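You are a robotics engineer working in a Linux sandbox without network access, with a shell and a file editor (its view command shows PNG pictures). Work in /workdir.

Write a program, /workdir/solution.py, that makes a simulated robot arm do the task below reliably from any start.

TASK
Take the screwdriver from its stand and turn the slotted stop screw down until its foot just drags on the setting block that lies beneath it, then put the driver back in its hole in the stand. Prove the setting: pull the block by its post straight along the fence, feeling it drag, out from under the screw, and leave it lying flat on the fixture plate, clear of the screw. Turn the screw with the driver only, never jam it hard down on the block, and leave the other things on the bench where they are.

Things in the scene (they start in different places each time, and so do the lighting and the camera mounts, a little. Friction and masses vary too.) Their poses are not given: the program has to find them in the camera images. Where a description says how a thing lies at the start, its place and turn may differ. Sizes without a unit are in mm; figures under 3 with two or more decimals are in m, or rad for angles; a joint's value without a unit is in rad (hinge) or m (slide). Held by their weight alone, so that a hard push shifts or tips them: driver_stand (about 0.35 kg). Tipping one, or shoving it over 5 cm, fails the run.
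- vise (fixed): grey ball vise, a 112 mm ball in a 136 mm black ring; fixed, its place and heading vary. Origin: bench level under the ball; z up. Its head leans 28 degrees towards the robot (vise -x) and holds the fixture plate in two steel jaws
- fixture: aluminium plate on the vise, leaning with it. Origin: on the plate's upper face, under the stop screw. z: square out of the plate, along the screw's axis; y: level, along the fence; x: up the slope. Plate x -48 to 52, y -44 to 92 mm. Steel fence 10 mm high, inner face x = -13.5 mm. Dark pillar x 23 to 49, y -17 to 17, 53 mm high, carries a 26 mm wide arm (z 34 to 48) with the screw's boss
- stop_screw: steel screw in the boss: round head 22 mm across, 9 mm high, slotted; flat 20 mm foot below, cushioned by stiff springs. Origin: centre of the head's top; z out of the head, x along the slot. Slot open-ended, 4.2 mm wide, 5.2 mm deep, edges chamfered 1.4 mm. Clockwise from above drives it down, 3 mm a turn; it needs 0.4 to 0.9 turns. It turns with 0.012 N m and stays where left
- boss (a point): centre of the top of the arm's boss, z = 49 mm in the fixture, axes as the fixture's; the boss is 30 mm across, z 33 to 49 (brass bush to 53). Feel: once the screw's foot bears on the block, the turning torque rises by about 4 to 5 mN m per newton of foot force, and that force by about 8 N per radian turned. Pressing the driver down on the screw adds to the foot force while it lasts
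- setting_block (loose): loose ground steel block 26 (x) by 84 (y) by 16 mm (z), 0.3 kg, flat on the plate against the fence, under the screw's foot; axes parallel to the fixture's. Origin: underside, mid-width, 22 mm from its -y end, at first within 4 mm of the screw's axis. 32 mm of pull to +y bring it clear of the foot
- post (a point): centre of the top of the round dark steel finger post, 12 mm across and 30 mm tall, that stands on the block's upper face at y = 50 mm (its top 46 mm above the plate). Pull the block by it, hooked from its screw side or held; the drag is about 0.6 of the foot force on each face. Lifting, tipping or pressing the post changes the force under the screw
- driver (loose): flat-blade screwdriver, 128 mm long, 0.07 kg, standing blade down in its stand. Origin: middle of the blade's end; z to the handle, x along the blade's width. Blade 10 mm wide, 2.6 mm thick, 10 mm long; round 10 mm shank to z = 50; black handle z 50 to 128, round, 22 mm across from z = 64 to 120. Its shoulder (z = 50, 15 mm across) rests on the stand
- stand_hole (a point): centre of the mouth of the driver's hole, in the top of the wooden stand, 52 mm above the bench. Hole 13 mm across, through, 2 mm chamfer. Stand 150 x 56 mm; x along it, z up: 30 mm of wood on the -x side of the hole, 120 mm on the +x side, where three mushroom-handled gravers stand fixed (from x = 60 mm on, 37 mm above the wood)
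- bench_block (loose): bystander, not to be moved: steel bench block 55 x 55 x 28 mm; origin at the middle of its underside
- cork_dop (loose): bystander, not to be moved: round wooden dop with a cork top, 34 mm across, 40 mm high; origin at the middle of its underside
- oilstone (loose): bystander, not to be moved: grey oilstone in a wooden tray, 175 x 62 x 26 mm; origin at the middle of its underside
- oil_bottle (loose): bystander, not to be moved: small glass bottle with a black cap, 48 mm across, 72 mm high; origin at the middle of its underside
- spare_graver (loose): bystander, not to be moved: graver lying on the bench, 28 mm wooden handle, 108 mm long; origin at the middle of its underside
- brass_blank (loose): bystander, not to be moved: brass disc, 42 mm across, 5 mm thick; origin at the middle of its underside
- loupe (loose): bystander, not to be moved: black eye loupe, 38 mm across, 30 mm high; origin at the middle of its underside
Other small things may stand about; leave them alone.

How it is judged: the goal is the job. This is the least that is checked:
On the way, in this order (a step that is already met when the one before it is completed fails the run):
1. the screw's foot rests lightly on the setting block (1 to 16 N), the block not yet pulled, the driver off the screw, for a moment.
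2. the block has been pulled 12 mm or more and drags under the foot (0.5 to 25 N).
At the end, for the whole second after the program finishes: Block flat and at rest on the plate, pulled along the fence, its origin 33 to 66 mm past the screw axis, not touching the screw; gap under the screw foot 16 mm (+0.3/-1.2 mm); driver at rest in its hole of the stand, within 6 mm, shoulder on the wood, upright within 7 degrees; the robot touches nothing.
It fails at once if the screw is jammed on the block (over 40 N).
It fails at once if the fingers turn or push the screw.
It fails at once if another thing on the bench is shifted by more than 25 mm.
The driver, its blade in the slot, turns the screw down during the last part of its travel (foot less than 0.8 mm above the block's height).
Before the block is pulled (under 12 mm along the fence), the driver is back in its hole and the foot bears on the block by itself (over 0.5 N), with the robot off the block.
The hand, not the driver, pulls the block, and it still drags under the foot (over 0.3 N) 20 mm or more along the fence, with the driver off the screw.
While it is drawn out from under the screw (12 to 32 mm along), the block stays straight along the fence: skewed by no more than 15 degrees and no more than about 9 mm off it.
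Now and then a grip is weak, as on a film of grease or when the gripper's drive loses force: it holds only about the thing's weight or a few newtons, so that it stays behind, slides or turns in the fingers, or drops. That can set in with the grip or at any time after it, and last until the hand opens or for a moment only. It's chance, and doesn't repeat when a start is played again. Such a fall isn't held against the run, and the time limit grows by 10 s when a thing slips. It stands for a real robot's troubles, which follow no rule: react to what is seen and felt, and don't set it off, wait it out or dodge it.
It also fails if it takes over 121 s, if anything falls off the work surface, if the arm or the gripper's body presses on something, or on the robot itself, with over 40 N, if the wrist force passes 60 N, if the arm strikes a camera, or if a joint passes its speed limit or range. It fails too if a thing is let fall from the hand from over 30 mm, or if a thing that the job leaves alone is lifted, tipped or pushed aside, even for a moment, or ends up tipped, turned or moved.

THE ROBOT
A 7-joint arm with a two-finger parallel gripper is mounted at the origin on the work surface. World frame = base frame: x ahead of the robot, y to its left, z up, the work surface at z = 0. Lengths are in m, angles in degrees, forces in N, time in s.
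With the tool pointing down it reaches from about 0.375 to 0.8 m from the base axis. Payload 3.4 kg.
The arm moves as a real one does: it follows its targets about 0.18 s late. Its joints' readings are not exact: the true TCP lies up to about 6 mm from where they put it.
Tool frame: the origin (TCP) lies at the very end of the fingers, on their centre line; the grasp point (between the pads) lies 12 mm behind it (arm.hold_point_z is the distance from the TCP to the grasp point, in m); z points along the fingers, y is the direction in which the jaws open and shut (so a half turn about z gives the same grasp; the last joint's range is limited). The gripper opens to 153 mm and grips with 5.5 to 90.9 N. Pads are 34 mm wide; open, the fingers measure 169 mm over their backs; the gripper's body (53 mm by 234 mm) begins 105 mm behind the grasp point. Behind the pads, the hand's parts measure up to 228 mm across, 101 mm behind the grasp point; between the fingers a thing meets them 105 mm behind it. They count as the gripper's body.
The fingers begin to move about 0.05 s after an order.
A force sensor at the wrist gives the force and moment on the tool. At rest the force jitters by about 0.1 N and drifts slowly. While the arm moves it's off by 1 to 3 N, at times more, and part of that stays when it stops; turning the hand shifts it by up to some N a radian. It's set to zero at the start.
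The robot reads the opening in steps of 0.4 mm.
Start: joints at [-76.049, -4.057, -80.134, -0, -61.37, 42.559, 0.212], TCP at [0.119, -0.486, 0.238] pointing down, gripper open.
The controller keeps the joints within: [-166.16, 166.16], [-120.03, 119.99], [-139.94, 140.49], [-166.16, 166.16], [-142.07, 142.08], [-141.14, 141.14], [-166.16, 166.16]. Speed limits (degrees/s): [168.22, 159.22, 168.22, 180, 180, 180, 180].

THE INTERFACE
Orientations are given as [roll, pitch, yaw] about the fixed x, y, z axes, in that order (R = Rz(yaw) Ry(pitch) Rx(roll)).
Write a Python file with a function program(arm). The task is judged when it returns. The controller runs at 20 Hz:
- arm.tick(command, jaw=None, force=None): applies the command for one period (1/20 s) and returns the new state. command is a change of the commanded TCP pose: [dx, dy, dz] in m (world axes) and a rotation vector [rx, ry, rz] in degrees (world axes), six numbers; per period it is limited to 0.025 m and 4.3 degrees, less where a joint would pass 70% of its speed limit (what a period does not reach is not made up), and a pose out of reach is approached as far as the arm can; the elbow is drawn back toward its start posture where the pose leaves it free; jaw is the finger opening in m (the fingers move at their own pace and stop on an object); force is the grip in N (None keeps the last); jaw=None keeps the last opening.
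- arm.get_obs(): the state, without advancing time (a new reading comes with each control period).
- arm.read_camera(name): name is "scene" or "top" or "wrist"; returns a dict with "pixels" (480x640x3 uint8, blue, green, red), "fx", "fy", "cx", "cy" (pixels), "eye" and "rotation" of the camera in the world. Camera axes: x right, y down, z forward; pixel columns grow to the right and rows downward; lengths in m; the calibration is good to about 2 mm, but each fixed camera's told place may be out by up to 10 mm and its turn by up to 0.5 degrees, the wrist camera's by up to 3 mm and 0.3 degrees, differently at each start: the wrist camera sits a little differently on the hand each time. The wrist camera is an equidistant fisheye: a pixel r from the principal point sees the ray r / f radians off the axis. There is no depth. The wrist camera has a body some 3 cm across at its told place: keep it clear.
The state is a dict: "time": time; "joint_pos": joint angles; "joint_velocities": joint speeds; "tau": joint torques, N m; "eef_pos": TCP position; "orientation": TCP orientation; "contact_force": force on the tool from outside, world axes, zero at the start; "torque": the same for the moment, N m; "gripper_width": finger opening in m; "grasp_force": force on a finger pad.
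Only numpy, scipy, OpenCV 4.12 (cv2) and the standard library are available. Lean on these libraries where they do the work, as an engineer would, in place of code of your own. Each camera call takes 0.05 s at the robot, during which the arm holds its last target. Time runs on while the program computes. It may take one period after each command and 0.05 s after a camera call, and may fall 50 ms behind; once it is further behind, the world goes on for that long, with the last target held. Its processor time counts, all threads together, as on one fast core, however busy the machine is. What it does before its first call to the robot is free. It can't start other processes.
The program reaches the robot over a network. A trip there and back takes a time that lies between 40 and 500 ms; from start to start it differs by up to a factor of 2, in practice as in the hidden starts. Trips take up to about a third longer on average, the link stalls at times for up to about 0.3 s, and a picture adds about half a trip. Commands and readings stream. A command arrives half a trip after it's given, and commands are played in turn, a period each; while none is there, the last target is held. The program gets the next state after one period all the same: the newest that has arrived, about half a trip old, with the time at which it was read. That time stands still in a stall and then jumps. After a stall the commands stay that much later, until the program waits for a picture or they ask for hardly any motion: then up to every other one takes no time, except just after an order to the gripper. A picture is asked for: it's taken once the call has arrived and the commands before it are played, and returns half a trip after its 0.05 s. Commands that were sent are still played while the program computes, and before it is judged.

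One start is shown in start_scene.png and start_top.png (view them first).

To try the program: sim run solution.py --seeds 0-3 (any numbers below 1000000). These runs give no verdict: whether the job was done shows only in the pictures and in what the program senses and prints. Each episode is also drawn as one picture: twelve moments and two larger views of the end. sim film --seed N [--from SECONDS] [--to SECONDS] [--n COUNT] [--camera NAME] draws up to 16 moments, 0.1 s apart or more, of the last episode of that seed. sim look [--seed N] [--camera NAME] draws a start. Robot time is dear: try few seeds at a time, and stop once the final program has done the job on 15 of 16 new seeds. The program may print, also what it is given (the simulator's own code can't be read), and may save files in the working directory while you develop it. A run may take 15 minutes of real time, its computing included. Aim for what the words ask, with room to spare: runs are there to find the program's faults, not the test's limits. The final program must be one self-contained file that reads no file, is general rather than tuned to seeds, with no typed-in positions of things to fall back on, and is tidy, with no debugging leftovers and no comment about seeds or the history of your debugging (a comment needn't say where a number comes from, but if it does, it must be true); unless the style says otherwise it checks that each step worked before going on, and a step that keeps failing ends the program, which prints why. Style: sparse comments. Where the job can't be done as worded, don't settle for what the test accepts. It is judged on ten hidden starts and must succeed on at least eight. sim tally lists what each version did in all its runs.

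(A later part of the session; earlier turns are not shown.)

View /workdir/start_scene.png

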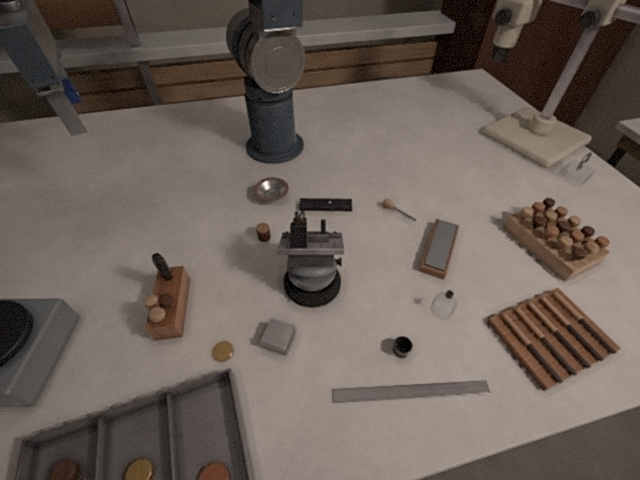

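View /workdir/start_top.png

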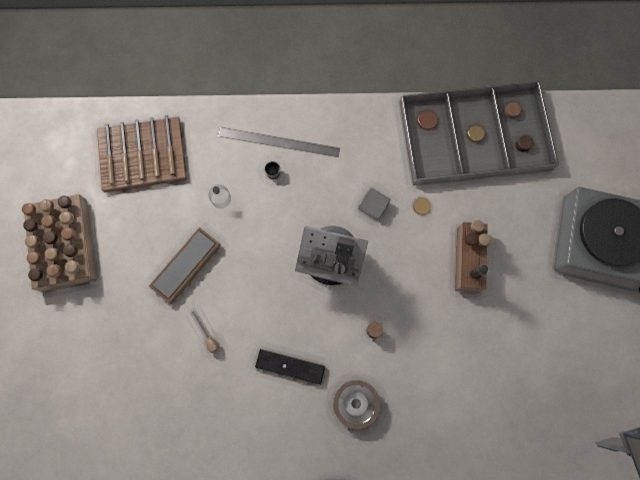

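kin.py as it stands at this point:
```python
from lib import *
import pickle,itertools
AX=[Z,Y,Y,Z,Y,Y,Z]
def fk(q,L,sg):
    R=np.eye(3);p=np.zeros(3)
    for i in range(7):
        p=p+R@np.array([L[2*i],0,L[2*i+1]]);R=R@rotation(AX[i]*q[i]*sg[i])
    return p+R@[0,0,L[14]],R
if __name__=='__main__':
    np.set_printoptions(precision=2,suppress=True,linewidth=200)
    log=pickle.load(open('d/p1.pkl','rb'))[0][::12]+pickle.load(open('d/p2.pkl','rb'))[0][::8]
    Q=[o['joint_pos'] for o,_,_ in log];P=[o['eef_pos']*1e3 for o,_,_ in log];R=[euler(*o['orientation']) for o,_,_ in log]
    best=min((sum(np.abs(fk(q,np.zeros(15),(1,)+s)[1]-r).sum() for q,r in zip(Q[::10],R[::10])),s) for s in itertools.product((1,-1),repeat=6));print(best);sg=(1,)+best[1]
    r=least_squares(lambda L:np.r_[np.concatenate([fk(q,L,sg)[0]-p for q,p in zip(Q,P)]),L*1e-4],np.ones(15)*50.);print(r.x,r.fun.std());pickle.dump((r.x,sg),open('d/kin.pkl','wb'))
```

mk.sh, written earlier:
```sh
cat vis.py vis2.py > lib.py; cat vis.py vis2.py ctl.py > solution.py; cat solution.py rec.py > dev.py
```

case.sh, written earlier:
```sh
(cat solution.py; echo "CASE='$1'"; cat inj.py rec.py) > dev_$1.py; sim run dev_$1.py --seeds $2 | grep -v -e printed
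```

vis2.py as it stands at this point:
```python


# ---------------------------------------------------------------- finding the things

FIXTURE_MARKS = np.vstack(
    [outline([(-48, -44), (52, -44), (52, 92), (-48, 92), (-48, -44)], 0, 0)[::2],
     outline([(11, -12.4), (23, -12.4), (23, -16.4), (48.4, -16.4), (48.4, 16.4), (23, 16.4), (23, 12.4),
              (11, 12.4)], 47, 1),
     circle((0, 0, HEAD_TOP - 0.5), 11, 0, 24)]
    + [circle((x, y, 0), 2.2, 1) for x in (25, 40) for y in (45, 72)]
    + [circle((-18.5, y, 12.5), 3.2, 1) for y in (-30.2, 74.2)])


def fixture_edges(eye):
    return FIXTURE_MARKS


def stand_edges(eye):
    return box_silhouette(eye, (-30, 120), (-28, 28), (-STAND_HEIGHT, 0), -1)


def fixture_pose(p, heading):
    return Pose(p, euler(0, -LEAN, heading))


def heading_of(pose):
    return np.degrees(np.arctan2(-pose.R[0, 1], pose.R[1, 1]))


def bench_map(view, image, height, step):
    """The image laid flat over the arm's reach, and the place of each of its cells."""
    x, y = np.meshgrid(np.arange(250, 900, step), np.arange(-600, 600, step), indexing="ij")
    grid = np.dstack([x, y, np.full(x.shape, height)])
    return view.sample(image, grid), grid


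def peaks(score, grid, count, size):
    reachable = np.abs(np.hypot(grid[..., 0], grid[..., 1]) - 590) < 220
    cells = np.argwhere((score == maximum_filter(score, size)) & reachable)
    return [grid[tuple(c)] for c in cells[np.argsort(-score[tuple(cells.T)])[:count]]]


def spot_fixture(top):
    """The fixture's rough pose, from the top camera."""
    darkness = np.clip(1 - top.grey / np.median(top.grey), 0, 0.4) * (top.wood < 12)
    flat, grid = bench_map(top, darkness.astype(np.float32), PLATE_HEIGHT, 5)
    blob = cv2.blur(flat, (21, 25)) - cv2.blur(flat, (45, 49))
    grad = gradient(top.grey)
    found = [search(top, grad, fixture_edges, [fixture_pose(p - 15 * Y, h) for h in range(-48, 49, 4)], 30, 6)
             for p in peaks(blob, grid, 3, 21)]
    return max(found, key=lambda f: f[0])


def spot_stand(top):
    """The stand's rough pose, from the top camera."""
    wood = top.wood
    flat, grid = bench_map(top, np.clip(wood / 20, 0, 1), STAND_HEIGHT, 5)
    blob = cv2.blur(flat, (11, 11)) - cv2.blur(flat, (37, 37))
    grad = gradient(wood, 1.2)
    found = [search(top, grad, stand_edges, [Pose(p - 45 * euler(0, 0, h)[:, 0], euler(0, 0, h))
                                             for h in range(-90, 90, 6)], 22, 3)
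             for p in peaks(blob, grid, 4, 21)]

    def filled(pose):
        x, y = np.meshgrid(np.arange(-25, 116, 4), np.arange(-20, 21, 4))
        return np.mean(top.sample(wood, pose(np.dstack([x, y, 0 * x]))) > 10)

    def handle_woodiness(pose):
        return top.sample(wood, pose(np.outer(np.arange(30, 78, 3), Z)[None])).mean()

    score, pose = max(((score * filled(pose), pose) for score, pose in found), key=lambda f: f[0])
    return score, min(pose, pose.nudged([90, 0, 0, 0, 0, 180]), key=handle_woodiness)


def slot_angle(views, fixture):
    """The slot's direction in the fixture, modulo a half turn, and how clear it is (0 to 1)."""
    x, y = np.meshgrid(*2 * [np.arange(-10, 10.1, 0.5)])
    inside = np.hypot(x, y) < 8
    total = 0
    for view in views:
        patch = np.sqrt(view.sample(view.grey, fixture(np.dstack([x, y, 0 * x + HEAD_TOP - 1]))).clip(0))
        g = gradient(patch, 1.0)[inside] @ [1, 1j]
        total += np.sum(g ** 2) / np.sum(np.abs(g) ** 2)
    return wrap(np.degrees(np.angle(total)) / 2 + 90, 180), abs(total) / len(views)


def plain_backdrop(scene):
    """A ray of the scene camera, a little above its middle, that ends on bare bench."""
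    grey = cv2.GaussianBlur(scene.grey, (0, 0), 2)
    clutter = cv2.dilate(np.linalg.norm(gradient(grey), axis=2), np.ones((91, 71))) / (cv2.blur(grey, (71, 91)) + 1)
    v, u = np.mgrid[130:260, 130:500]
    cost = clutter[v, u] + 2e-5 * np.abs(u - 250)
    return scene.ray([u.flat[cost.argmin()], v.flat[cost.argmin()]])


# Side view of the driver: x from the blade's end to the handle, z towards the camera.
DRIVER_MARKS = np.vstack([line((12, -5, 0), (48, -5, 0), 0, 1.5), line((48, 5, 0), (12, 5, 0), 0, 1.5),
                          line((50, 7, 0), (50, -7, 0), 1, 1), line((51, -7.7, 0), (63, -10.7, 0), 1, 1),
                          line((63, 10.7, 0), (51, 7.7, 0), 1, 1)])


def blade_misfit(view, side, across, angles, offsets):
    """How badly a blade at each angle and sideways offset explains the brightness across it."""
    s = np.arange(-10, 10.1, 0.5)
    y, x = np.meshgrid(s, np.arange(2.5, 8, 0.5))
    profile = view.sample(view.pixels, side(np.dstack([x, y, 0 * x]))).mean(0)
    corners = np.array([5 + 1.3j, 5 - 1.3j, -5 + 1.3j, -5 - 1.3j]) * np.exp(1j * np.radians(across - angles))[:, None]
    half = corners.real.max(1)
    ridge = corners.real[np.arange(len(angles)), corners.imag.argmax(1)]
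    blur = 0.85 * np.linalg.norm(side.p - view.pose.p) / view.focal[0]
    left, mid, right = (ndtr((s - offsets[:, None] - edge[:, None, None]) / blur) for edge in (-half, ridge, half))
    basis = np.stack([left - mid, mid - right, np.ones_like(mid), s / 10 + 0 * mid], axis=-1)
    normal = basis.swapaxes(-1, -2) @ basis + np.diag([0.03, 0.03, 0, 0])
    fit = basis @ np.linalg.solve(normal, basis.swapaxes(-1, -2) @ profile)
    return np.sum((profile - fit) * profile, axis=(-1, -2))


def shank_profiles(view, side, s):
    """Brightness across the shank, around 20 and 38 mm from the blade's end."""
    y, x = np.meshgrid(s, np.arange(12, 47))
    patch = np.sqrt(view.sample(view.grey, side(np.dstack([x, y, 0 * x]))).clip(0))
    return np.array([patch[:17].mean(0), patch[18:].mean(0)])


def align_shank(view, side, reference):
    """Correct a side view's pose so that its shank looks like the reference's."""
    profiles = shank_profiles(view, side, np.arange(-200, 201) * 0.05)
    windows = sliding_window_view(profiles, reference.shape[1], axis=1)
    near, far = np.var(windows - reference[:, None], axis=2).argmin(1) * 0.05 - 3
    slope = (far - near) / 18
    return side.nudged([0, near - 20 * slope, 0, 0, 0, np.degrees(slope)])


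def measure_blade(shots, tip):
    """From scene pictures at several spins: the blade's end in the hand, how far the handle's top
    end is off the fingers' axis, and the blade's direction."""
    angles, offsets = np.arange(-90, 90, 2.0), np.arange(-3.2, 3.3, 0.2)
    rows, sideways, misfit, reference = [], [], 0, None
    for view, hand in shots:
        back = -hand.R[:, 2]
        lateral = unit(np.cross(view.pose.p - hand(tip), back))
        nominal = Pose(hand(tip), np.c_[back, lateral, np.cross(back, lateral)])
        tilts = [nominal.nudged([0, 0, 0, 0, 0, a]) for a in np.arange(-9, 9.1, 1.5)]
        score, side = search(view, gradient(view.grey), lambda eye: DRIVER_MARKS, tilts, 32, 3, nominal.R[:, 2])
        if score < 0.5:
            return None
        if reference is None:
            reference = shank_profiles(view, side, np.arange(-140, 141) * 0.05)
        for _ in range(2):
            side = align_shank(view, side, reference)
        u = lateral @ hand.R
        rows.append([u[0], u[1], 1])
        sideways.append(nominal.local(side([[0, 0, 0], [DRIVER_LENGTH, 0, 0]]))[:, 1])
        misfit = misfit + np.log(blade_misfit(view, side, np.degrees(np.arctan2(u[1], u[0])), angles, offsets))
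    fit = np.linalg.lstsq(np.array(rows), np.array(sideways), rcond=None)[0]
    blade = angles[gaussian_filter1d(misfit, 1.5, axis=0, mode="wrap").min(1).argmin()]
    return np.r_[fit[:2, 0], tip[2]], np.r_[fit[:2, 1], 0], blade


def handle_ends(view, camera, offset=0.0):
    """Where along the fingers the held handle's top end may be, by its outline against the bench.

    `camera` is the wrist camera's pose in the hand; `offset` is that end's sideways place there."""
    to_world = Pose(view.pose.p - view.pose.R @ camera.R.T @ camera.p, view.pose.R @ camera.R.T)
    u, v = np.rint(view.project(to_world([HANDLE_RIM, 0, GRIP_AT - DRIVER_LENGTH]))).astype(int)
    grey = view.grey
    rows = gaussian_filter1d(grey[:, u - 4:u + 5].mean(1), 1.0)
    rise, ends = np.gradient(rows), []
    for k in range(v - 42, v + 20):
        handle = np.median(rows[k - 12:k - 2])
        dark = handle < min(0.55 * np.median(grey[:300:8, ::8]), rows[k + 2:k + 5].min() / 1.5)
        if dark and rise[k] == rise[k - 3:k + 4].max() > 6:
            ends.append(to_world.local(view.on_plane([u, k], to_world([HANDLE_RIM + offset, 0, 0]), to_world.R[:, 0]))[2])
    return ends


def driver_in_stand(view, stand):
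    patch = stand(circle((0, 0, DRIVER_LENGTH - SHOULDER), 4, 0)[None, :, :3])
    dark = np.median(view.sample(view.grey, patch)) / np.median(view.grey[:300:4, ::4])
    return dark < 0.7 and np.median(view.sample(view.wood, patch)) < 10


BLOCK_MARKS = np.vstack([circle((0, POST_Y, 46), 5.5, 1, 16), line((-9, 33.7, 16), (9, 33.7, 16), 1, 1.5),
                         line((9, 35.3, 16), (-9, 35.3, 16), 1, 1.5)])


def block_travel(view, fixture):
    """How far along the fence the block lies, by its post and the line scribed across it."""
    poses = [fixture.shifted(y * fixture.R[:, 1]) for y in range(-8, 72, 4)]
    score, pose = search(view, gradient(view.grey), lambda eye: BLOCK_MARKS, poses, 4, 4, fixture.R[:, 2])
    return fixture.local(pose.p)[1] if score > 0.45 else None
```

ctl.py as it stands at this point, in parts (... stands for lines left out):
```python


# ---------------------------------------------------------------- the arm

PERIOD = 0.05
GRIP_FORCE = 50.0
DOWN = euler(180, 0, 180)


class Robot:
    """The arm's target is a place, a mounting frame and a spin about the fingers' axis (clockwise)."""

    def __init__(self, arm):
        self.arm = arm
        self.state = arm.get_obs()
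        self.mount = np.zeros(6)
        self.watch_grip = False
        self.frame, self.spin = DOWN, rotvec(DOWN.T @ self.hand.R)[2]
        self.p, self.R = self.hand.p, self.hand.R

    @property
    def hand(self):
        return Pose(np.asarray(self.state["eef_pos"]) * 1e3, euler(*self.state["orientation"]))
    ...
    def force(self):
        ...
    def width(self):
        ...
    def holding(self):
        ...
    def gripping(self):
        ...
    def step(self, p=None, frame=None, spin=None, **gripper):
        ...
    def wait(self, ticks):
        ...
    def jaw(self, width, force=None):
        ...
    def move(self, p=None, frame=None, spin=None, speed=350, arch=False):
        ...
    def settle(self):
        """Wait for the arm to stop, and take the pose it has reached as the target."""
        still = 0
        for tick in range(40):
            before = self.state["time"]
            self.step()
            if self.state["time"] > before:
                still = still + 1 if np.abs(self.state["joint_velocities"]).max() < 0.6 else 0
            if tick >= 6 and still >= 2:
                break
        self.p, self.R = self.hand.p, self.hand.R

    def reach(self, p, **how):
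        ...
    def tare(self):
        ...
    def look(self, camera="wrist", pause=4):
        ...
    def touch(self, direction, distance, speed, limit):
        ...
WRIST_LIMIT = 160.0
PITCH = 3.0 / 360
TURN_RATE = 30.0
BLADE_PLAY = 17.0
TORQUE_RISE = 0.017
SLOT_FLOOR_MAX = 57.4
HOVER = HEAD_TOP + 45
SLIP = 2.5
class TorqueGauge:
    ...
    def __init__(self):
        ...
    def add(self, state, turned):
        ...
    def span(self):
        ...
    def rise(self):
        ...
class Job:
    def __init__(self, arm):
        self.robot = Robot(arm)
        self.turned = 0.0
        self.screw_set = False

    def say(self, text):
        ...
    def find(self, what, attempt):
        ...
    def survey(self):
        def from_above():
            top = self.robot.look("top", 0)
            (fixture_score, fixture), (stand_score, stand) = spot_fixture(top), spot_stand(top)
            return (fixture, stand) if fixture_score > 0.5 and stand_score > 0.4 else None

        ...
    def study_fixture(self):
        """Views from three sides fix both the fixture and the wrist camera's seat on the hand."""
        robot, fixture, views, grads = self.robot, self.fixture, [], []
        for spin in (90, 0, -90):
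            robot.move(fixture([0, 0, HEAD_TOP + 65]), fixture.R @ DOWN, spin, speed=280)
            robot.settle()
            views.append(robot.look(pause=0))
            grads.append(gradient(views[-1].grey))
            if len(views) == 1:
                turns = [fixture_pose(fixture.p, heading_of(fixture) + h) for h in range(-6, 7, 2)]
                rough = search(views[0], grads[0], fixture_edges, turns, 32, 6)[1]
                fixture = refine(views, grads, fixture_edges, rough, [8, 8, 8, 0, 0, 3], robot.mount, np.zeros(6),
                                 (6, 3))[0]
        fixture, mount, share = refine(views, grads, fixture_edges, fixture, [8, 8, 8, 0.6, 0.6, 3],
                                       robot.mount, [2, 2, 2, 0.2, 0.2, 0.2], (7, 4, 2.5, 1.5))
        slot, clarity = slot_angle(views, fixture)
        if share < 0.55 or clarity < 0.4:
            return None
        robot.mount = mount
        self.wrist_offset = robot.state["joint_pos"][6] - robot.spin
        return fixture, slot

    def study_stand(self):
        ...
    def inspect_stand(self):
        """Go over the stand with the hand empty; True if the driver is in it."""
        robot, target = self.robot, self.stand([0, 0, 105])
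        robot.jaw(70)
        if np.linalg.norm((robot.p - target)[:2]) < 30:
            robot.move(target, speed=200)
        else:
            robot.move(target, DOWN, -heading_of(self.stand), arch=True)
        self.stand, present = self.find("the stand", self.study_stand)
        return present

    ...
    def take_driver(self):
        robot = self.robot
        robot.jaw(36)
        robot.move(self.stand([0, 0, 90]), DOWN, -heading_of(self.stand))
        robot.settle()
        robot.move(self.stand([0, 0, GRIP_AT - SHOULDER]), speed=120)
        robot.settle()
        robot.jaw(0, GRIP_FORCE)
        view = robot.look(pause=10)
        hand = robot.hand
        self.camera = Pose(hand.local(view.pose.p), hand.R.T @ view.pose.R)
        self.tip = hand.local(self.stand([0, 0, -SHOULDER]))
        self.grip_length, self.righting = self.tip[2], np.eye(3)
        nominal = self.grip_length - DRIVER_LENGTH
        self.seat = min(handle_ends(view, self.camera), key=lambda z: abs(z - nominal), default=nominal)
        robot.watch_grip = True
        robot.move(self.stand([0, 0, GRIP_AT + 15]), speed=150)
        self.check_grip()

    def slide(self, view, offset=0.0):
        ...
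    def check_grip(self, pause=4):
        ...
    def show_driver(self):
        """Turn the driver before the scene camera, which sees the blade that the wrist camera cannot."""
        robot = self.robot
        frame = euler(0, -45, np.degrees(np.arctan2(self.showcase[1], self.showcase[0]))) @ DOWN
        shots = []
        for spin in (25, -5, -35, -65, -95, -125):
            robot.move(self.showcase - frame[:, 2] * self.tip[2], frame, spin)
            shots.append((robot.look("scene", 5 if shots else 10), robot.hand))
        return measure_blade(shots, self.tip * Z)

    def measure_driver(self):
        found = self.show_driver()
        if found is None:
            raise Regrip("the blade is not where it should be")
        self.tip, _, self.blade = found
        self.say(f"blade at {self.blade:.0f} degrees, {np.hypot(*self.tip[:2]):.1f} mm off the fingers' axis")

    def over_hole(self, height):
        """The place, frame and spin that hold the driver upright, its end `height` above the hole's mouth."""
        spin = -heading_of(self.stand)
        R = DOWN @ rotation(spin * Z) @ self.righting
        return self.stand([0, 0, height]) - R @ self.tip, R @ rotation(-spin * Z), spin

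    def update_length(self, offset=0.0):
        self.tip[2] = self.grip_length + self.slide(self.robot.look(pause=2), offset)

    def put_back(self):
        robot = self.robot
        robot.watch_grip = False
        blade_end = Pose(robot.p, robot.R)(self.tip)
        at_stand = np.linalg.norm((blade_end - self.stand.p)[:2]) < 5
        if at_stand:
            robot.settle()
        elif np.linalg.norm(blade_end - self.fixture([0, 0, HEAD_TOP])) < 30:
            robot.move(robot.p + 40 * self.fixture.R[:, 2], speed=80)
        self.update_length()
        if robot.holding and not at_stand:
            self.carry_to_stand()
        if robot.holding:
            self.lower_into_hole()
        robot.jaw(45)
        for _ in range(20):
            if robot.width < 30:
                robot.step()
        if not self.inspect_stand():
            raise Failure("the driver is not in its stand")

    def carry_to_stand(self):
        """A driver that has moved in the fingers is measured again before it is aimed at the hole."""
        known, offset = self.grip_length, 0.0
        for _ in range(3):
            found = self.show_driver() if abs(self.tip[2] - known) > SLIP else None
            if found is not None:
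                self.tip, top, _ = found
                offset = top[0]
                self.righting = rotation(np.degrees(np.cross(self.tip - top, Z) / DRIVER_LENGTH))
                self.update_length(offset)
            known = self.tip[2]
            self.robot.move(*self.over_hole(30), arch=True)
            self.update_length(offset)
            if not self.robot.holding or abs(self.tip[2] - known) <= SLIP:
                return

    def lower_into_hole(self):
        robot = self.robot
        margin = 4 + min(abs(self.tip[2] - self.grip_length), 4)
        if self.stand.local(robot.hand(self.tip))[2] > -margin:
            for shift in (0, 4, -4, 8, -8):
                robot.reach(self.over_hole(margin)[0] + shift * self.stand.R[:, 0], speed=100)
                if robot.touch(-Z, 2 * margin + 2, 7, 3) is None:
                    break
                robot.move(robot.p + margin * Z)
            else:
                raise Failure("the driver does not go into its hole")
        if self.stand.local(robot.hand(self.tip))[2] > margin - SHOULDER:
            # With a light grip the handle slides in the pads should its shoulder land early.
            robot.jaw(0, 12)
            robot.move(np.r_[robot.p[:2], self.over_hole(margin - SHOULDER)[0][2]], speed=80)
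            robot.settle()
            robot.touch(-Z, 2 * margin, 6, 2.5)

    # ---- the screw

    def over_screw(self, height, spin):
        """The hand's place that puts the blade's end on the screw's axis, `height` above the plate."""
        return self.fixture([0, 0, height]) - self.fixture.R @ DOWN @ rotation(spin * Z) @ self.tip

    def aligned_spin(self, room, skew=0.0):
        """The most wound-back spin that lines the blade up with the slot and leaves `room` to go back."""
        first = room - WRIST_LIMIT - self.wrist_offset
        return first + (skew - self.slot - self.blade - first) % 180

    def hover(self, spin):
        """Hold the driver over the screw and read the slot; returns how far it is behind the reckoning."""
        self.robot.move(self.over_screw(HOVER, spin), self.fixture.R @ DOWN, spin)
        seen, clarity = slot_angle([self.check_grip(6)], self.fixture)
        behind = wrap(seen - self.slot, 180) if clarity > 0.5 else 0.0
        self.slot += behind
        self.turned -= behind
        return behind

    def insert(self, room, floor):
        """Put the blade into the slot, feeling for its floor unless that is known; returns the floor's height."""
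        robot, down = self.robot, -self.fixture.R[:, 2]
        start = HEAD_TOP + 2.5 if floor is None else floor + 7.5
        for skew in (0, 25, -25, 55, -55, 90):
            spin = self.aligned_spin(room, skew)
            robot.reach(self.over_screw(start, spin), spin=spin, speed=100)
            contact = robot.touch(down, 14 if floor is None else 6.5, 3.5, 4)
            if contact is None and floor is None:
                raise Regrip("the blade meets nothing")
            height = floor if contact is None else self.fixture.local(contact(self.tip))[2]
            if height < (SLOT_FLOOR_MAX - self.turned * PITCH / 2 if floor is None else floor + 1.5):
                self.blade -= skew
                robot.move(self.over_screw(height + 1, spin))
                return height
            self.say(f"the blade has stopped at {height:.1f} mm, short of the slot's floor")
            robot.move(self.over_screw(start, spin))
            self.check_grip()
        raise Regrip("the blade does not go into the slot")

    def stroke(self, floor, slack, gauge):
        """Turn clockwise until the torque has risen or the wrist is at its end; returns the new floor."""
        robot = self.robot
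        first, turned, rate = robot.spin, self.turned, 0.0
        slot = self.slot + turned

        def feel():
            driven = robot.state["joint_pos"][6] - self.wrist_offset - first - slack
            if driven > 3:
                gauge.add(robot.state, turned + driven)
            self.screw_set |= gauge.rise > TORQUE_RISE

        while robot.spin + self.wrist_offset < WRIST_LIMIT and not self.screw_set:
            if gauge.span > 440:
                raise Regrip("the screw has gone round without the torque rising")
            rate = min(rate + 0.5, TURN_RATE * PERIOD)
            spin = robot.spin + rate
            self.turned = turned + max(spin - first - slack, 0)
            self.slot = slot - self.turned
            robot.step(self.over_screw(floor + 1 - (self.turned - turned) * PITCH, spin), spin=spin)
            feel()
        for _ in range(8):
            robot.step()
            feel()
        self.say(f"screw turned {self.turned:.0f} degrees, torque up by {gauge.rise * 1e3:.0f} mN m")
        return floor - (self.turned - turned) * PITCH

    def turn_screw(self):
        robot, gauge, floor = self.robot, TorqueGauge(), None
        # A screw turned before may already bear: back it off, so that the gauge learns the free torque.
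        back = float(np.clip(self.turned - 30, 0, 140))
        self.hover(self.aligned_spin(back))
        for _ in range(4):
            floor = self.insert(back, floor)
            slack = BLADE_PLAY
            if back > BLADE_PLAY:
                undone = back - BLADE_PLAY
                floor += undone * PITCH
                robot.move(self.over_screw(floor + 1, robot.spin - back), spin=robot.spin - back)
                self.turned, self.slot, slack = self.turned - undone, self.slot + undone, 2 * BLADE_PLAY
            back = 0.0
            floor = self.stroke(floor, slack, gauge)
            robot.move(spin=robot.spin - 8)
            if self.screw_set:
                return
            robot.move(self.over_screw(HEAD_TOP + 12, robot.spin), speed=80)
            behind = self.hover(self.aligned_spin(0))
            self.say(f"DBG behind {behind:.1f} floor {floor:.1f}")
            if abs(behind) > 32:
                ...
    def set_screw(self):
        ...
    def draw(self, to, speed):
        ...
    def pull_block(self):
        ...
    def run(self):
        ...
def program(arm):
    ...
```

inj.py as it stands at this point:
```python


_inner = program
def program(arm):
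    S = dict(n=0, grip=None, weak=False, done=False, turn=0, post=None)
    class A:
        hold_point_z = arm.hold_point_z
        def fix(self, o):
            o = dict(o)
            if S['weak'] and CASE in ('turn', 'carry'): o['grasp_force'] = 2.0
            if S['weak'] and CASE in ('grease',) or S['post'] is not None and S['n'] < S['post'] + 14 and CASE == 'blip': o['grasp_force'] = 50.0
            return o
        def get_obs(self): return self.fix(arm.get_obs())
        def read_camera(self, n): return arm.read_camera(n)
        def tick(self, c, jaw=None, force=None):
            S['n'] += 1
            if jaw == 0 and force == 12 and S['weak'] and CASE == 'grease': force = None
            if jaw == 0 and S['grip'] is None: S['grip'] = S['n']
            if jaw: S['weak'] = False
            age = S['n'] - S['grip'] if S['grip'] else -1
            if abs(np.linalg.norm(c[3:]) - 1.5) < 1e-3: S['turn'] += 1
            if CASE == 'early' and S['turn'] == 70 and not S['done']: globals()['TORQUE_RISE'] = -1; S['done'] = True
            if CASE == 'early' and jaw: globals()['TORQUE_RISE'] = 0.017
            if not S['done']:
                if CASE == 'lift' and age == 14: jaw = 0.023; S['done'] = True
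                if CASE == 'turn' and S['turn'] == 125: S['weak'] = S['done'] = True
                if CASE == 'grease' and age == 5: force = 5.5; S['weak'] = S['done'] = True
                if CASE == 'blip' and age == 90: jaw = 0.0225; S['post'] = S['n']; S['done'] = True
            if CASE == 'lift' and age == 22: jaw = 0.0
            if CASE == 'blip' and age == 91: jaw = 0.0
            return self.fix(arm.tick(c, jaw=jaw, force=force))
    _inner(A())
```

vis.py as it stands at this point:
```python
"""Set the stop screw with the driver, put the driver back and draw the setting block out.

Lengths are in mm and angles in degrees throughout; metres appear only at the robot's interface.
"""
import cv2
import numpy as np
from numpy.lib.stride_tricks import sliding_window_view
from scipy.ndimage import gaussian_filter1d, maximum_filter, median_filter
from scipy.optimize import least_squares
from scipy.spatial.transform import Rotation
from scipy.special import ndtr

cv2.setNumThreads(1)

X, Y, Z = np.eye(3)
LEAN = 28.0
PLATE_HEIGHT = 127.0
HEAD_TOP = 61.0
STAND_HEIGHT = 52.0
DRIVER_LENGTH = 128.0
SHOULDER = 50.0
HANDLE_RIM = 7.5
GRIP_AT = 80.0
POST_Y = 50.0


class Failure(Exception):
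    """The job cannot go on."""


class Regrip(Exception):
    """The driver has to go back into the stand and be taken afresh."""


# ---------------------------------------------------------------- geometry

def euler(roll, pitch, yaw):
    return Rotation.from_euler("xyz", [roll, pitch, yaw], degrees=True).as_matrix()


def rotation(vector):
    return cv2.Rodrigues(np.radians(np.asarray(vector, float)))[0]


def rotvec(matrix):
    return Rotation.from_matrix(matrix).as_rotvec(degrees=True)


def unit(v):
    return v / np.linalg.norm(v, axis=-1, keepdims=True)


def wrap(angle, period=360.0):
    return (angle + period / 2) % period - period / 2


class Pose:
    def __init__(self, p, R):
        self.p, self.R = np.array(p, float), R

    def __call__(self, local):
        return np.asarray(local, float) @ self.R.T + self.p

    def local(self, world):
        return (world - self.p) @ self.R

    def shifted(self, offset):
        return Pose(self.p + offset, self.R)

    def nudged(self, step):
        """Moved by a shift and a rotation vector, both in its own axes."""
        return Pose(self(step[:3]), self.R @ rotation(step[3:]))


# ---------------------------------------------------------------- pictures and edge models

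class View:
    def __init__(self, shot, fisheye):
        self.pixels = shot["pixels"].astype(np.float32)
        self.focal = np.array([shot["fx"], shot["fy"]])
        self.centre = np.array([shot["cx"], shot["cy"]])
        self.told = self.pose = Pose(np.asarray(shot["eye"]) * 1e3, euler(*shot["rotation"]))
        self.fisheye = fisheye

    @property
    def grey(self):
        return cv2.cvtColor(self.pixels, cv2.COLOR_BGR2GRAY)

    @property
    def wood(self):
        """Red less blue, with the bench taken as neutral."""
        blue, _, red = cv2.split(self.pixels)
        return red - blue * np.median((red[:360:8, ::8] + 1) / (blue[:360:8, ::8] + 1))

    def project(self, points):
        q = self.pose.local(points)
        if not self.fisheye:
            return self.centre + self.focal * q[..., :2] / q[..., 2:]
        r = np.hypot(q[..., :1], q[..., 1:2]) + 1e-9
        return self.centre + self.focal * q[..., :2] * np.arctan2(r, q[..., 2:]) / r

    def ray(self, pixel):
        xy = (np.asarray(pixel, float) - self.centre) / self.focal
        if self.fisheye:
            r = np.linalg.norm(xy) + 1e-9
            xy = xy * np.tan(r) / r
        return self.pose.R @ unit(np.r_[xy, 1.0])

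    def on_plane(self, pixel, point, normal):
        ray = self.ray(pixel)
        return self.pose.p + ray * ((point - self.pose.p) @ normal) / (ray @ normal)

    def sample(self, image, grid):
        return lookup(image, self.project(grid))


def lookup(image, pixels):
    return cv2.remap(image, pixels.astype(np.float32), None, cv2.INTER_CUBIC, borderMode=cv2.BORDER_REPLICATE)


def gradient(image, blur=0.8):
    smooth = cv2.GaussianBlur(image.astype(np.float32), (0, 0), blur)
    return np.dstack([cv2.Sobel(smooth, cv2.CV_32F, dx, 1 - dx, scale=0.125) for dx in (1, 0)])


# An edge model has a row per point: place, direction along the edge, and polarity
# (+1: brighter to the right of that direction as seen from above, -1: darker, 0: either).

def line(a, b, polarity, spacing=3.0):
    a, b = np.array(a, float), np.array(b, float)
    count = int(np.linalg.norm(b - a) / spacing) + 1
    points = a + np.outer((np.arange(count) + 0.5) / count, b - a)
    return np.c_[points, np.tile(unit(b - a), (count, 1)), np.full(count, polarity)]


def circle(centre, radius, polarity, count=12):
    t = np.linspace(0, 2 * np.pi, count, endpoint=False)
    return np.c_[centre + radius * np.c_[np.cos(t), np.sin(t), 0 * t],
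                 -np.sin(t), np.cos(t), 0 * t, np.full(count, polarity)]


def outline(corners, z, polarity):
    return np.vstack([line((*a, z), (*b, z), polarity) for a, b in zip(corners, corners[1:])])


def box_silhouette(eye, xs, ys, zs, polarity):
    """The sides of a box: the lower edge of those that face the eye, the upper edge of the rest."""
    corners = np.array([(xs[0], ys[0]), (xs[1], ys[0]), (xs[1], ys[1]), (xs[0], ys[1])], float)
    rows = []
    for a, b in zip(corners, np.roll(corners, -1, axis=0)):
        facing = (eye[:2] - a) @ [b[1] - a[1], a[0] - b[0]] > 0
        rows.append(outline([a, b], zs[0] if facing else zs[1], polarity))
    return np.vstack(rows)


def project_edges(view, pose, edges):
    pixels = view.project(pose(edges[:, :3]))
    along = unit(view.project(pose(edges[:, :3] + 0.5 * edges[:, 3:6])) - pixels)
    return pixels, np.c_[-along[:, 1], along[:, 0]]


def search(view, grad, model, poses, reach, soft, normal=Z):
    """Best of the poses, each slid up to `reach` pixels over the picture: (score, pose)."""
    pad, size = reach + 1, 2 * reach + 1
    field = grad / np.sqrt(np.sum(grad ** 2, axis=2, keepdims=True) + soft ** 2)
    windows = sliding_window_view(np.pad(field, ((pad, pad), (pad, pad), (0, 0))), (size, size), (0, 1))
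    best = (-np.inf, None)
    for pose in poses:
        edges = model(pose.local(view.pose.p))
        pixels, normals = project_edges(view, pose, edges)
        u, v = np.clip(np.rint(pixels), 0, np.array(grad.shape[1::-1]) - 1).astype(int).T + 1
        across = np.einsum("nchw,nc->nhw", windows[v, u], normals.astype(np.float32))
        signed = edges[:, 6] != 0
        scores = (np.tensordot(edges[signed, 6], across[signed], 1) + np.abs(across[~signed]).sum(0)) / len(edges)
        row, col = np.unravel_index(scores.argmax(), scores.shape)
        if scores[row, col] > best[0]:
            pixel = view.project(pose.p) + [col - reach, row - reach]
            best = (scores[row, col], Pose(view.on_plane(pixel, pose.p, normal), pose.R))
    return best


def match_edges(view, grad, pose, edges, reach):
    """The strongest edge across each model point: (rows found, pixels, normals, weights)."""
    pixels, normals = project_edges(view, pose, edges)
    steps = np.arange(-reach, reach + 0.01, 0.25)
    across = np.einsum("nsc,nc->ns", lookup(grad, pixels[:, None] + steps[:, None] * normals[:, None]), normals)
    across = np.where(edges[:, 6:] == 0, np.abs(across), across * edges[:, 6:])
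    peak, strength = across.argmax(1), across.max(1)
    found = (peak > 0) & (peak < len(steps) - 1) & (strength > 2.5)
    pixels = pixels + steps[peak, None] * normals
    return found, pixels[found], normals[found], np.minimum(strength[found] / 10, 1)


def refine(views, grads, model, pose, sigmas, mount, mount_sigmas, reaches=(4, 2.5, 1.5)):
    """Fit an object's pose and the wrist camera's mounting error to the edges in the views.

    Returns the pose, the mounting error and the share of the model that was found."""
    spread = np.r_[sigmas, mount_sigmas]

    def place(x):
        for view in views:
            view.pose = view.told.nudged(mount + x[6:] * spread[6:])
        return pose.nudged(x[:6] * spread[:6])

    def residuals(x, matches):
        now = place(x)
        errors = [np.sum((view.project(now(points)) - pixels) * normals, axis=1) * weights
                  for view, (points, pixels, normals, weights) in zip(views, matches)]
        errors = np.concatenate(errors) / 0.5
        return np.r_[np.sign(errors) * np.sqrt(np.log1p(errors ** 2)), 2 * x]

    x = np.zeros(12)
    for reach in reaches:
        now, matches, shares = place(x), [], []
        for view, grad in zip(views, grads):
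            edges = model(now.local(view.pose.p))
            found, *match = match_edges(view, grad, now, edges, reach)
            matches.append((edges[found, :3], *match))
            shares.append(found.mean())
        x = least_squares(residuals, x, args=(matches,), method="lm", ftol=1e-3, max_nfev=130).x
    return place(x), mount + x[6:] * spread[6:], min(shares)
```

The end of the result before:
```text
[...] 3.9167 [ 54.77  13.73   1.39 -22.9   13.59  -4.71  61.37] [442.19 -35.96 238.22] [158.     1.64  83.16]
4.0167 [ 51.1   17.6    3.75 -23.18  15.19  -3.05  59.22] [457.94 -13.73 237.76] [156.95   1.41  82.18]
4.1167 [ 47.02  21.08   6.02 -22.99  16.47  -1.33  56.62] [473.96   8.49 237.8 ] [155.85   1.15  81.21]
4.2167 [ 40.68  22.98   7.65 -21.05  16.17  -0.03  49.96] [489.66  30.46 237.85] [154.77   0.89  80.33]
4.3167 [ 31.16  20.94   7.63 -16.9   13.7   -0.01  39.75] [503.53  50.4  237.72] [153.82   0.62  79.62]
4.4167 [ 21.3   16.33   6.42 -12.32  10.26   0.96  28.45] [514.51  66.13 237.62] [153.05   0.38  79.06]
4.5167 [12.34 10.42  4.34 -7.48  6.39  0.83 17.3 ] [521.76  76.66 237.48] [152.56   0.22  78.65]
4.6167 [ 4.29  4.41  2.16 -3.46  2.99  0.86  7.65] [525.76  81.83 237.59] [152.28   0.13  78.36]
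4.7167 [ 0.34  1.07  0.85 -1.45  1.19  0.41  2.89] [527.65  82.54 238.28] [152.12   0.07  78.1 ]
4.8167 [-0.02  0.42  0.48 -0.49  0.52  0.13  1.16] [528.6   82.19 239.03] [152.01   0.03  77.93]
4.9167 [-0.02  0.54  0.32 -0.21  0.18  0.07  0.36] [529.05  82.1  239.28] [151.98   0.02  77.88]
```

```bash
cd /workdir; python3 -c "
import pickle,numpy as np
np.set_printoptions(precision=2,suppress=True,linewidth=200)
log,pics=pickle.load(open('d/r_340169.pkl','rb'));print([(p[0][0],round(p[2]['time'],1),p[3]) for p in pics[:10]])
for o,c,k in log[pics[3][3]-24:pics[3][3]:2]:print(o['time'],o['joint_velocities'],o['eef_pos']*1e3,o['orientation'])"
cat > ik.py <<'E'
from kin import *
L,sg=pickle.load(open('d/kin.pkl','rb'));q0=np.array([-76.049,-4.057,-80.134,0,-61.37,42.559,0.212]);DOWN=euler(180,0,180)
np.set_printoptions(precision=0,suppress=True,linewidth=200)
def track(q,p,R):
    for _ in range(3):
        a,A=fk(q,L,sg);e=np.r_[(p-a)/1e3,np.radians(rotvec(R@A.T))*.3]
        J=np.array([np.r_[(fk(q+.01*d,L,sg)[0]-a)/1e3,np.radians(rotvec(fk(q+.01*d,L,sg)[1]@A.T))*.3]/.01 for d in np.eye(7)]).T
        P=J.T@np.linalg.inv(J@J.T+1e-8*np.eye(6));q=q+P@e+(np.eye(7)-P@J)@(q0-q)*.02
    return q,np.linalg.norm(e[:3])*1e3
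def lean(h,t): d=euler(0,0,h)[:,0];return rotation(t*np.cross(-Z,d))@DOWN
def go(S,p,F,s):
    q,p0,F0,s0=S;t=rotvec(F0.T@F)
    for k in np.linspace(0,1,25)[1:]: q,e=track(q,p0+k*(p-p0),F0@rotation(k*t)@rotation((s0+k*(s-s0))*Z))
    return (q,p,F,s),e
S0=(q0,np.array([119,-486,238.]),DOWN,76.)
for P in ([600,-330],[750,-150],[430,-130]):
  for h in range(0,360,45):
    az=np.degrees(np.arctan2(P[1],P[0]));s=wrap(-h+az)-az
    for a in (40,25,10):
        w=np.r_[P,13]-380*lean(h,a)[:,2]
        if np.hypot(*w[:2])>330 and np.linalg.norm(w-308*Z)<850:break
    S,e=go(S0,np.r_[P,240.],DOWN,s);S,e=go(S,np.r_[P,13.],lean(h,a),s);q=S[0];S,_=go(S,np.r_[P,200.],S[2],s);S,e2=go(S,np.array([480,-270,97.]),lean(30,90-a),150)
    print(P,h,a,q,round(e),'s',round(s),round(q[6]-s-az),S[0],round(e2))
E
python3 ik.py
```

```text
[('t', 0.3, 0), ('s', 1.5, 0), ('w', 5.8, 75), ('w', 8.6, 119), ('w', 11.2, 163), ('w', 14.2, 213), ('w', 17.5, 267), ('w', 19.3, 293), ('w', 26.7, 432), ('w', 30.1, 488)]
6.9 [ -1.23   0.44  -0.08   0.52   0.88   0.32 -75.4 ] [567.89  67.49 237.4 ] [157.45  16.9  136.94]
7.0 [ -1.12   0.47   0.13   0.47   0.74   0.31 -75.67] [568.39  66.74 237.24] [159.76  19.65 144.29]
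7.0917 [ -1.2    0.5   -0.04   0.44   0.79   0.34 -75.56] [568.84  66.05 237.1 ] [162.23  21.91 151.24]
7.2 [ -1.21   0.49  -0.02   0.46   0.9    0.35 -75.7 ] [569.37  65.25 236.89] [165.56  24.18 159.73]
7.3 [ -1.22   0.45  -0.14   0.53   0.77   0.24 -75.66] [569.8   64.5  236.61] [168.99  25.85 167.81]
7.4 [ -1.17   0.48  -0.13   0.55   0.76   0.2  -74.47] [570.23  63.75 236.33] [172.68  27.05 176.08]
7.5 [ -0.98   0.39  -0.14   0.32   0.64   0.23 -58.36] [570.64  63.04 236.05] [ 176.16   27.71 -176.38]
7.6 [ -0.54   0.2   -0.08   0.17   0.44   0.24 -30.81] [570.9   62.53 235.84] [ 178.51   27.91 -171.37]
7.7 [ -0.17  -0.01  -0.14   0.14   0.19   0.15 -12.46] [571.01  62.32 235.76] [ 179.59   27.95 -169.07]
7.8 [-0.12 -0.04 -0.04  0.35  0.13  0.13 -4.53] [571.05  62.36 235.75] [ 179.98   27.96 -168.19]
7.9 [-0.3   0.02 -0.03  0.14  0.1   0.06 -1.57] [571.06  62.32 235.72] [-179.89   27.96 -167.9 ]
8.0 [-0.14 -0.01  0.03  0.11  0.   -0.03 -0.54] [571.06  62.21 235.67] [-179.85   27.95 -167.8 ]
[600, -330] 0 40 [ -50.    5. -113.   46.  -39.    4.  -79.] 0 s 0 -51 [ -72.    4. -109.   49.  -59.   25.   64.] 0
[600, -330] 45 40 [ -55.   36.  -74.   40.  -46.   35. -111.] 0 s -45 -37 [ -72.    4. -109.   49.  -59.   25.   64.] 0
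[600, -330] 90 40 [ -47.   70.  -25.   29.  -34.   80. -131.] 0 s -90 -12 [ -72.    3. -111.   49.  -55.   28.   65.] 0
[600, -330] 135 25 [ -32.   68.  -21.    6.  -30.   86. -166.] 0 s -135 -2 [ -80.   14. -111.   59.  -55.   35.   50.] 0
[600, -330] 180 25 [-22.  65. -25. -10. -32.  80. 156.] 0 s 180 4 [ -80.   14. -111.   59.  -56.   34.   50.] 0
[600, -330] 225 40 [ -8.  59. -40. -32. -39.  66. 125.] 0 s 135 19 [ -72.    4. -110.   49.  -57.   26.   65.] 0
[600, -330] 270 40 [ -2.  26. -87. -43. -43.  28. 104.] 0 s 90 43 [ -72.    3. -110.   49.  -57.   27.   65.] 0
[600, -330] 315 40 [ -14.   -2. -120.  -38.  -34.   -1.   59.] 0 s 45 43 [ -72.    3. -110.   49.  -57.   27.   65.] 0
[750, -150] 0 40 [ -20.   11. -106.   28.  -31.   -3.  -41.] 0 s 0 -30 [ -72.    4. -109.   49.  -59.   25.   65.] 0
[750, -150] 45 40 [-35.  35. -76.  43. -41.  26. -96.] 0 s -45 -40 [ -72.    4. -109.   49.  -59.   25.   64.] 0
[750, -150] 90 40 [ -31.   74.  -20.   35.  -28.   78. -116.] 0 s -90 -15 [ -72.    3. -111.   49.  -55.   28.   65.] 0
[750, -150] 135 10 [ -14.   60.  -30.    5.  -30.   69. -149.] 0 s -135 -3 [ -84.   30. -107.   65.  -58.   40.   39.] 0
[750, -150] 180 10 [-10.  63. -27.  -2. -28.  73. 170.] 0 s 180 1 [ -84.   30. -108.   65.  -57.   41.   39.] 0
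[750, -150] 225 10 [ -7.  56. -36.  -8. -32.  62. 128.] 0 s 135 5 [ -84.   30. -108.   65.  -57.   41.   39.] 0
[750, -150] 270 40 [ 11.  51. -53. -39. -37.  49. 108.] 0 s 90 29 [ -72.    3. -110.   49.  -57.   27.   65.] 0
[750, -150] 315 40 [  8.  20. -97. -45. -35.  12.  80.] 0 s 45 46 [ -72.    3. -110.   49.  -56.   28.   65.] 0
[430, -130] 0 10 [ -21.  -19. -120.    4.  -56.   13.  -22.] 0 s 0 -5 [ -84.   30. -107.   65.  -59.   39.   39.] 0
[430, -130] 45 40 [ -60.   -7. -123.   39.  -56.   23. -118.] 0 s -45 -57 [ -72.    4. -109.   49.  -59.   25.   65.] 0
[430, -130] 90 40 [ -46.   24.  -88.   27.  -57.   42. -139.] 0 s -90 -33 [ -72.    4. -109.   49.  -59.   25.   65.] 0
[430, -130] 135 40 [ -29.   41.  -64.   11.  -55.   59. -163.] 0 s -135 -11 [ -72.    4. -110.   49.  -58.   26.   65.] 0
[430, -130] 180 40 [-10.  42. -61.  -7. -54.  62. 170.] 0 s 180 6 [ -72.    3. -110.   49.  -57.   27.   65.] 0
[430, -130] 225 40 [  8.  29. -81. -23. -55.  48. 145.] 0 s 135 27 [ -72.    3. -110.   49.  -57.   27.   65.] 0
[430, -130] 270 40 [  24.    2. -115.  -36.  -54.   30.  124.] 0 s 90 51 [ -72.    3. -111.   49.  -55.   29.   65.] 0
[430, -130] 315 10 [ -10.  -18. -119.   -6.  -56.   14.   36.] 0 s 45 8 [ -84.   30. -107.   65.  -58.   40.   39.] 0
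```

```bash
cd /workdir; python3 - <<'E'
s=open('vis2.py').read()
s=s.replace('''def blade_misfit''','''# The whole driver lying on the bench, about the middle of its handle.
LYING_MIDDLE = 92.0
LYING_MARKS = np.vstack([DRIVER_MARKS[::2], line((65, -10.7, 0), (119, -10.7, 0), 1, 2),
                         line((119, 10.7, 0), (65, 10.7, 0), 1, 2), line((128, -6, 0), (128, 6, 0), 1, 1.5)])
LYING_MARKS[:, 0] -= LYING_MIDDLE


def spot_fallen(before, after):
    """The pose of the driver lying on the bench, from what is new in the top camera's picture."""
    change = np.log((after.grey + 10) / (before.grey + 10))
    change -= np.median(change)
    flat, grid = bench_map(after, -change, 11, 5)
    grad = gradient(100 * np.minimum(change, 0.3))
    score, pose = max((search(after, grad, lambda eye: LYING_MARKS, [Pose(p, euler(0, 0, h)) for h in range(0, 360, 8)],
                              14, 5) for p in peaks(cv2.blur(flat, (7, 7)), grid, 3, 15)), key=lambda f: f[0])
    return pose if score > 0.5 else None


def blade_misfit''')
s=s.replace("- 590) < 220","- 590) < 260")
open('vis2.py','w').write(s)
s=open('ctl.py').read()
def rep(a,b,n=1):
    global s
    assert s.count(a)==n,(a,s.count(a))
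    s=s.replace(a,b)
rep('''DOWN = euler(180, 0, 180)
''','''DOWN = euler(180, 0, 180)


def leaning(heading, tilt):
    """The hand's frame with the fingers swung from straight down towards a heading."""
    return rotation(tilt * np.cross(-Z, euler(0, 0, heading)[:, 0])) @ DOWN


def azimuth(v):
    return np.degrees(np.arctan2(v[1], v[0]))
''')
rep("frame = euler(0, -45, np.degrees(np.arctan2(self.showcase[1], self.showcase[0]))) @ DOWN","frame = euler(0, -45, azimuth(self.showcase)) @ DOWN")
rep(".max() < 0.6 else 0",".max() < 2 else 0")
rep('''            robot.settle()
            views.append(robot.look(pause=0))
''','''            views.append(robot.look(pause=6))
''')
rep('''        self.wrist_offset = robot.state["joint_pos"][6] - robot.spin
''','''        self.wrist_offset = robot.state["joint_pos"][6] - rotvec(robot.frame.T @ robot.hand.R)[2]
''')
rep('''            top = self.robot.look("top", 0)
            (fixture_score, fixture), (stand_score, stand) = spot_fixture(top), spot_stand(top)
''','''            self.top = self.robot.look("top", 0)
            (fixture_score, fixture), (stand_score, stand) = spot_fixture(self.top), spot_stand(self.top)
''')
rep('''        self.turned = 0.0
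''','''        self.home = self.robot.p, self.robot.frame, self.robot.spin
        self.turned = 0.0
''')
rep('''        robot, target = self.robot, self.stand([0, 0, 105])
        robot.jaw(70)
        if np.linalg.norm((robot.p - target)[:2]) < 30:
            robot.move(target, speed=200)
        else:
            robot.move(target, DOWN, -heading_of(self.stand), arch=True)
''','''        self.robot.jaw(70)
        self.robot.move(self.stand([0, 0, 105]), DOWN, -heading_of(self.stand), arch=True)
''')
rep("self.grip_length, self.righting = self.tip[2], np.eye(3)\n","self.grip_length, self.upright = self.tip[2], (robot.frame, robot.spin)\n")
rep('''            shots.append((robot.look("scene", 5 if shots else 10), robot.hand))
''','''            shots.append((robot.look("scene", 4 if shots else 9), robot.hand))
            if not robot.holding:
                return None
''')
a=s.index("    def over_hole");b=s.index("    # ---- the screw")
s=s[:a]+'''    def over_hole(self, height):
        """The hand's place that puts the upright driver's end `height` above the mouth of the hole."""
        frame, spin = self.upright
        return self.stand([0, 0, height]) - frame @ rotation(spin * Z) @ self.tip

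    def update_length(self, offset=0.0):
        self.tip[2] = self.grip_length + self.slide(self.robot.look(pause=2), offset)

    def put_back(self):
        robot = self.robot
        robot.watch_grip = False
        blade_end = Pose(robot.p, robot.R)(self.tip)
        at_stand = np.linalg.norm((blade_end - self.stand.p)[:2]) < 5
        if at_stand:
            robot.settle()
        elif np.linalg.norm(blade_end - self.fixture([0, 0, HEAD_TOP])) < 30:
            robot.move(robot.p + 40 * self.fixture.R[:, 2], speed=80)
        self.update_length()
        if not at_stand:
            self.carry_to_stand()
        if robot.holding:
            self.lower_into_hole(4 + min(abs(self.tip[2] - self.grip_length), 4))
            at_stand = True
        for _ in range(2):
            if at_stand and self.inspect_stand():
                return
            self.say("the driver has fallen")
            at_stand = self.fetch_fallen()
        if not (at_stand and self.inspect_stand()):
            raise Failure("the driver could not be got back into its stand")

    def carry_to_stand(self):
        """A driver that has moved in the fingers is measured again before it is aimed at the hole."""
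        robot, known, offset = self.robot, self.grip_length, 0.0
        for _ in range(3):
            found = self.show_driver() if robot.holding and abs(self.tip[2] - known) > SLIP else None
            if not robot.holding:
                return
            if found is not None:
                self.tip, top, _ = found
                offset, spin = top[0], self.upright[1]
                lean = np.degrees(np.cross(self.tip - top, Z) / DRIVER_LENGTH)
                self.upright = DOWN @ rotation(rotation(spin * Z) @ lean), spin
                self.update_length(offset)
            known = self.tip[2]
            robot.move(self.over_hole(30), *self.upright, arch=True)
            self.update_length(offset)
            if abs(self.tip[2] - known) <= SLIP:
                return

    def lower_into_hole(self, margin):
        """Feel the driver into the hole and let go; its length is known to within `margin`."""
        robot = self.robot
        across = robot.R[:, 1]
        along = np.cross(across, Z)
        if self.stand.local(robot.hand(self.tip))[2] > -margin:
            for a, b in ((0, 0), (4, 0), (-4, 0), (0, 4), (0, -4), (8, 0), (-8, 0)):
                robot.reach(self.over_hole(margin) + a * along + b * across, speed=100)
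                if robot.touch(-Z, 2 * margin + 2, 7, 3) is None:
                    break
                robot.move(np.r_[robot.p[:2], self.over_hole(margin)[2]])
            else:
                raise Failure("the driver does not go into its hole")
        if self.stand.local(robot.hand(self.tip))[2] > margin - SHOULDER:
            # With a light grip the handle slides in the pads should its shoulder land early.
            robot.jaw(0, 12)
            robot.move(np.r_[robot.p[:2], self.over_hole(margin - SHOULDER)[2]], speed=80)
            robot.settle()
            robot.touch(-Z, 2 * margin, 6, 2.5)
        robot.jaw(45)
        for _ in range(20):
            if robot.width < 30:
                robot.step()

    # ---- a fallen driver

    def study_fallen(self, lying):
        view = self.robot.look(pause=6)
        grad = gradient(view.grey)
        turns = [lying.nudged([0, 0, 0, 0, 0, h]) for h in range(-24, 25, 3)]
        score, rough = search(view, grad, lambda eye: LYING_MARKS, turns, 32, 5)
        if score < 0.5:
            return None
        return refine([view], [grad], lambda eye: LYING_MARKS, rough, [3, 3, 0, 0, 0, 3], self.robot.mount, np.zeros(6),
                      (2.5, 1.5))[0]

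    def room_for_hand(self, hand):
        """Whether the arm can reach this pose with the hand clear of the vise and the stand."""
        wrist = hand([0, 0, -380])
        if np.hypot(*wrist[:2]) < 330 or np.linalg.norm(wrist - 308 * Z) > 850:
            return False
        parts = [((-17, 17), (-28, 28), range(0, -121, -15)), ((-30, 30), range(-120, 121, 30), (-115, -160, -210)),
                 ((-95,), (0,), (-195,))]
        points = hand([point for part in parts for point in product(*part)])
        vise, stand = self.fixture.local(points) - [0, 24, 0], self.stand.local(points) - [45, 0, 0]
        return not np.any(np.all(np.abs(vise[:, :2]) < [85, 80], axis=1) & (vise[:, 2] < 70)
                          | (np.hypot(*(points - self.fixture([0, 24, -70]))[:, :2].T) < 78) & (points[:, 2] < 130)
                          | np.all(np.abs(stand[:, :2]) < [80, 33], axis=1) & (stand[:, 2] < 42))

    def fetch_fallen(self):
        """Take the lying driver with the hand leaning, so that leaning the other way stands it up.

        Returns whether it was brought to the stand."""
        robot = self.robot
        robot.jaw(80)
        robot.move(*self.home, arch=True)
        lying = self.find("the fallen driver", lambda: spot_fallen(self.top, robot.look("top", 8)))

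        def spin_for(pose):
            return np.clip(wrap(azimuth(pose.p) - azimuth(-pose.R[:, 0])), -158, 158) - azimuth(pose.p)

        robot.move(np.r_[lying.p[:2], 230], DOWN, spin_for(lying), arch=True)
        lying = self.find("the fallen driver", lambda: self.study_fallen(lying))
        spin = spin_for(lying)
        to_tip = euler(0, 0, -spin)[:, 0]
        for tilt in (40, 25, 10):
            frame, corner = leaning(-spin, tilt), 17 * np.sin(np.radians(tilt))
            grasp = Pose(np.r_[lying.p[:2], corner] + 7 * to_tip, frame @ rotation(spin * Z))
            if self.room_for_hand(grasp):
                break
        else:
            raise Failure("the driver lies where the hand cannot get at it")
        robot.jaw(42)
        robot.move(grasp.p + 110 * Z, frame, spin)
        robot.reach(grasp.p + 9 * Z, speed=120)
        bench = robot.touch(-Z, 18, 7, 3)
        if bench is None:
            raise Failure("the bench is not felt beside the driver")
        robot.move(np.r_[grasp.p[:2], bench.p[2] + 1.5])
        robot.jaw(0, GRIP_FORCE)
        robot.settle()
        robot.wait(4)
        self.tip = robot.hand.local(np.r_[lying.p[:2], bench.p[2] - corner + 11] + LYING_MIDDLE * to_tip) * [1, 0, 1]
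        robot.move(np.r_[robot.p[:2], 220], speed=250)
        heading = azimuth(self.stand.p) + 60
        self.upright = leaning(heading, 90 - tilt), 180 - heading
        if robot.holding:
            robot.move(self.over_hole(45), *self.upright, arch=True)
            robot.settle()
        if not robot.holding:
            return False
        self.stand = (self.study_stand() or (self.stand,))[0]
        self.say(f"DBG tilt {tilt} tip {self.tip.round(1)} stand {self.stand.p.round(1)} bench {bench.p[2] - corner:.1f}")
        self.lower_into_hole(7)
        robot.move(robot.p + 75 * Z)
        return True

'''+s[b:]
rep("        self.stand, present = self.find(\"the stand\", self.study_stand)\n","        self.stand, present = self.find(\"the stand\", self.study_stand)\n        self.say(f\"DBG stand {self.stand.p.round(1)}\")\n")
open('ctl.py','w').write(s)
s=open('inj.py').read()
s=s.replace("            if not S['done']:","            if CASE.startswith('drop') and age == int(CASE[4:]): jaw = 0.026\n            if CASE.startswith('drop') and age == int(CASE[4:]) + 8: jaw = 0.0\n            if not S['done']:")
open('inj.py','w').write(s)
E
sed -i 's/^import cv2$/from itertools import product\n\nimport cv2/' vis.py; sh mk.sh; sh case.sh drop50 12
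```

```text
seed 12: ran (102.87 s, 1.66 s of it while the program computed)
  peaks (forces smoothed over 0.04 s; joint_speed as a share of its limit): {'wrist_N': 31.49, 'joint_speed': 0.59}
     11.2 s: DBG stand [ 504.  -224.6   55.8]
     16.6 s: the grip has gone weak; putting the driver back
     19.2 s: the driver has fallen
     35.3 s: DBG tilt 40 tip [-64.8  -0.   54.7] stand [ 502.6 -225.2   54. ] bench 1.5
     45.5 s: DBG stand [ 503.6 -224.9   56. ]
     48.3 s: the grip has gone weak; putting the driver back
     50.6 s: DBG stand [ 503.6 -224.9   56.2]
     62.1 s: blade at -54 degrees, 1.4 mm off the fingers' axis
     79.9 s: screw turned 298 degrees, torque up by 17 mN m
     91.5 s: DBG stand [ 502.8 -225.6   56.1]
     97.0 s: the block drags with 5.8 N
     99.9 s: DBG [5.7 5.7 5.9 5.8 5.6 5.7 5.7 5.7 5.5 5.3 5.7 5.8 5.  4.8 4.2 1.3 0.6 0.8
     0.8 0.9]
    101.4 s: the block lies 47 mm along the fence, clear of the screw
    d/r_325973.pkl
seed 12 drawn, picture: /workdir/pics/film_56_12.png
1 run
```

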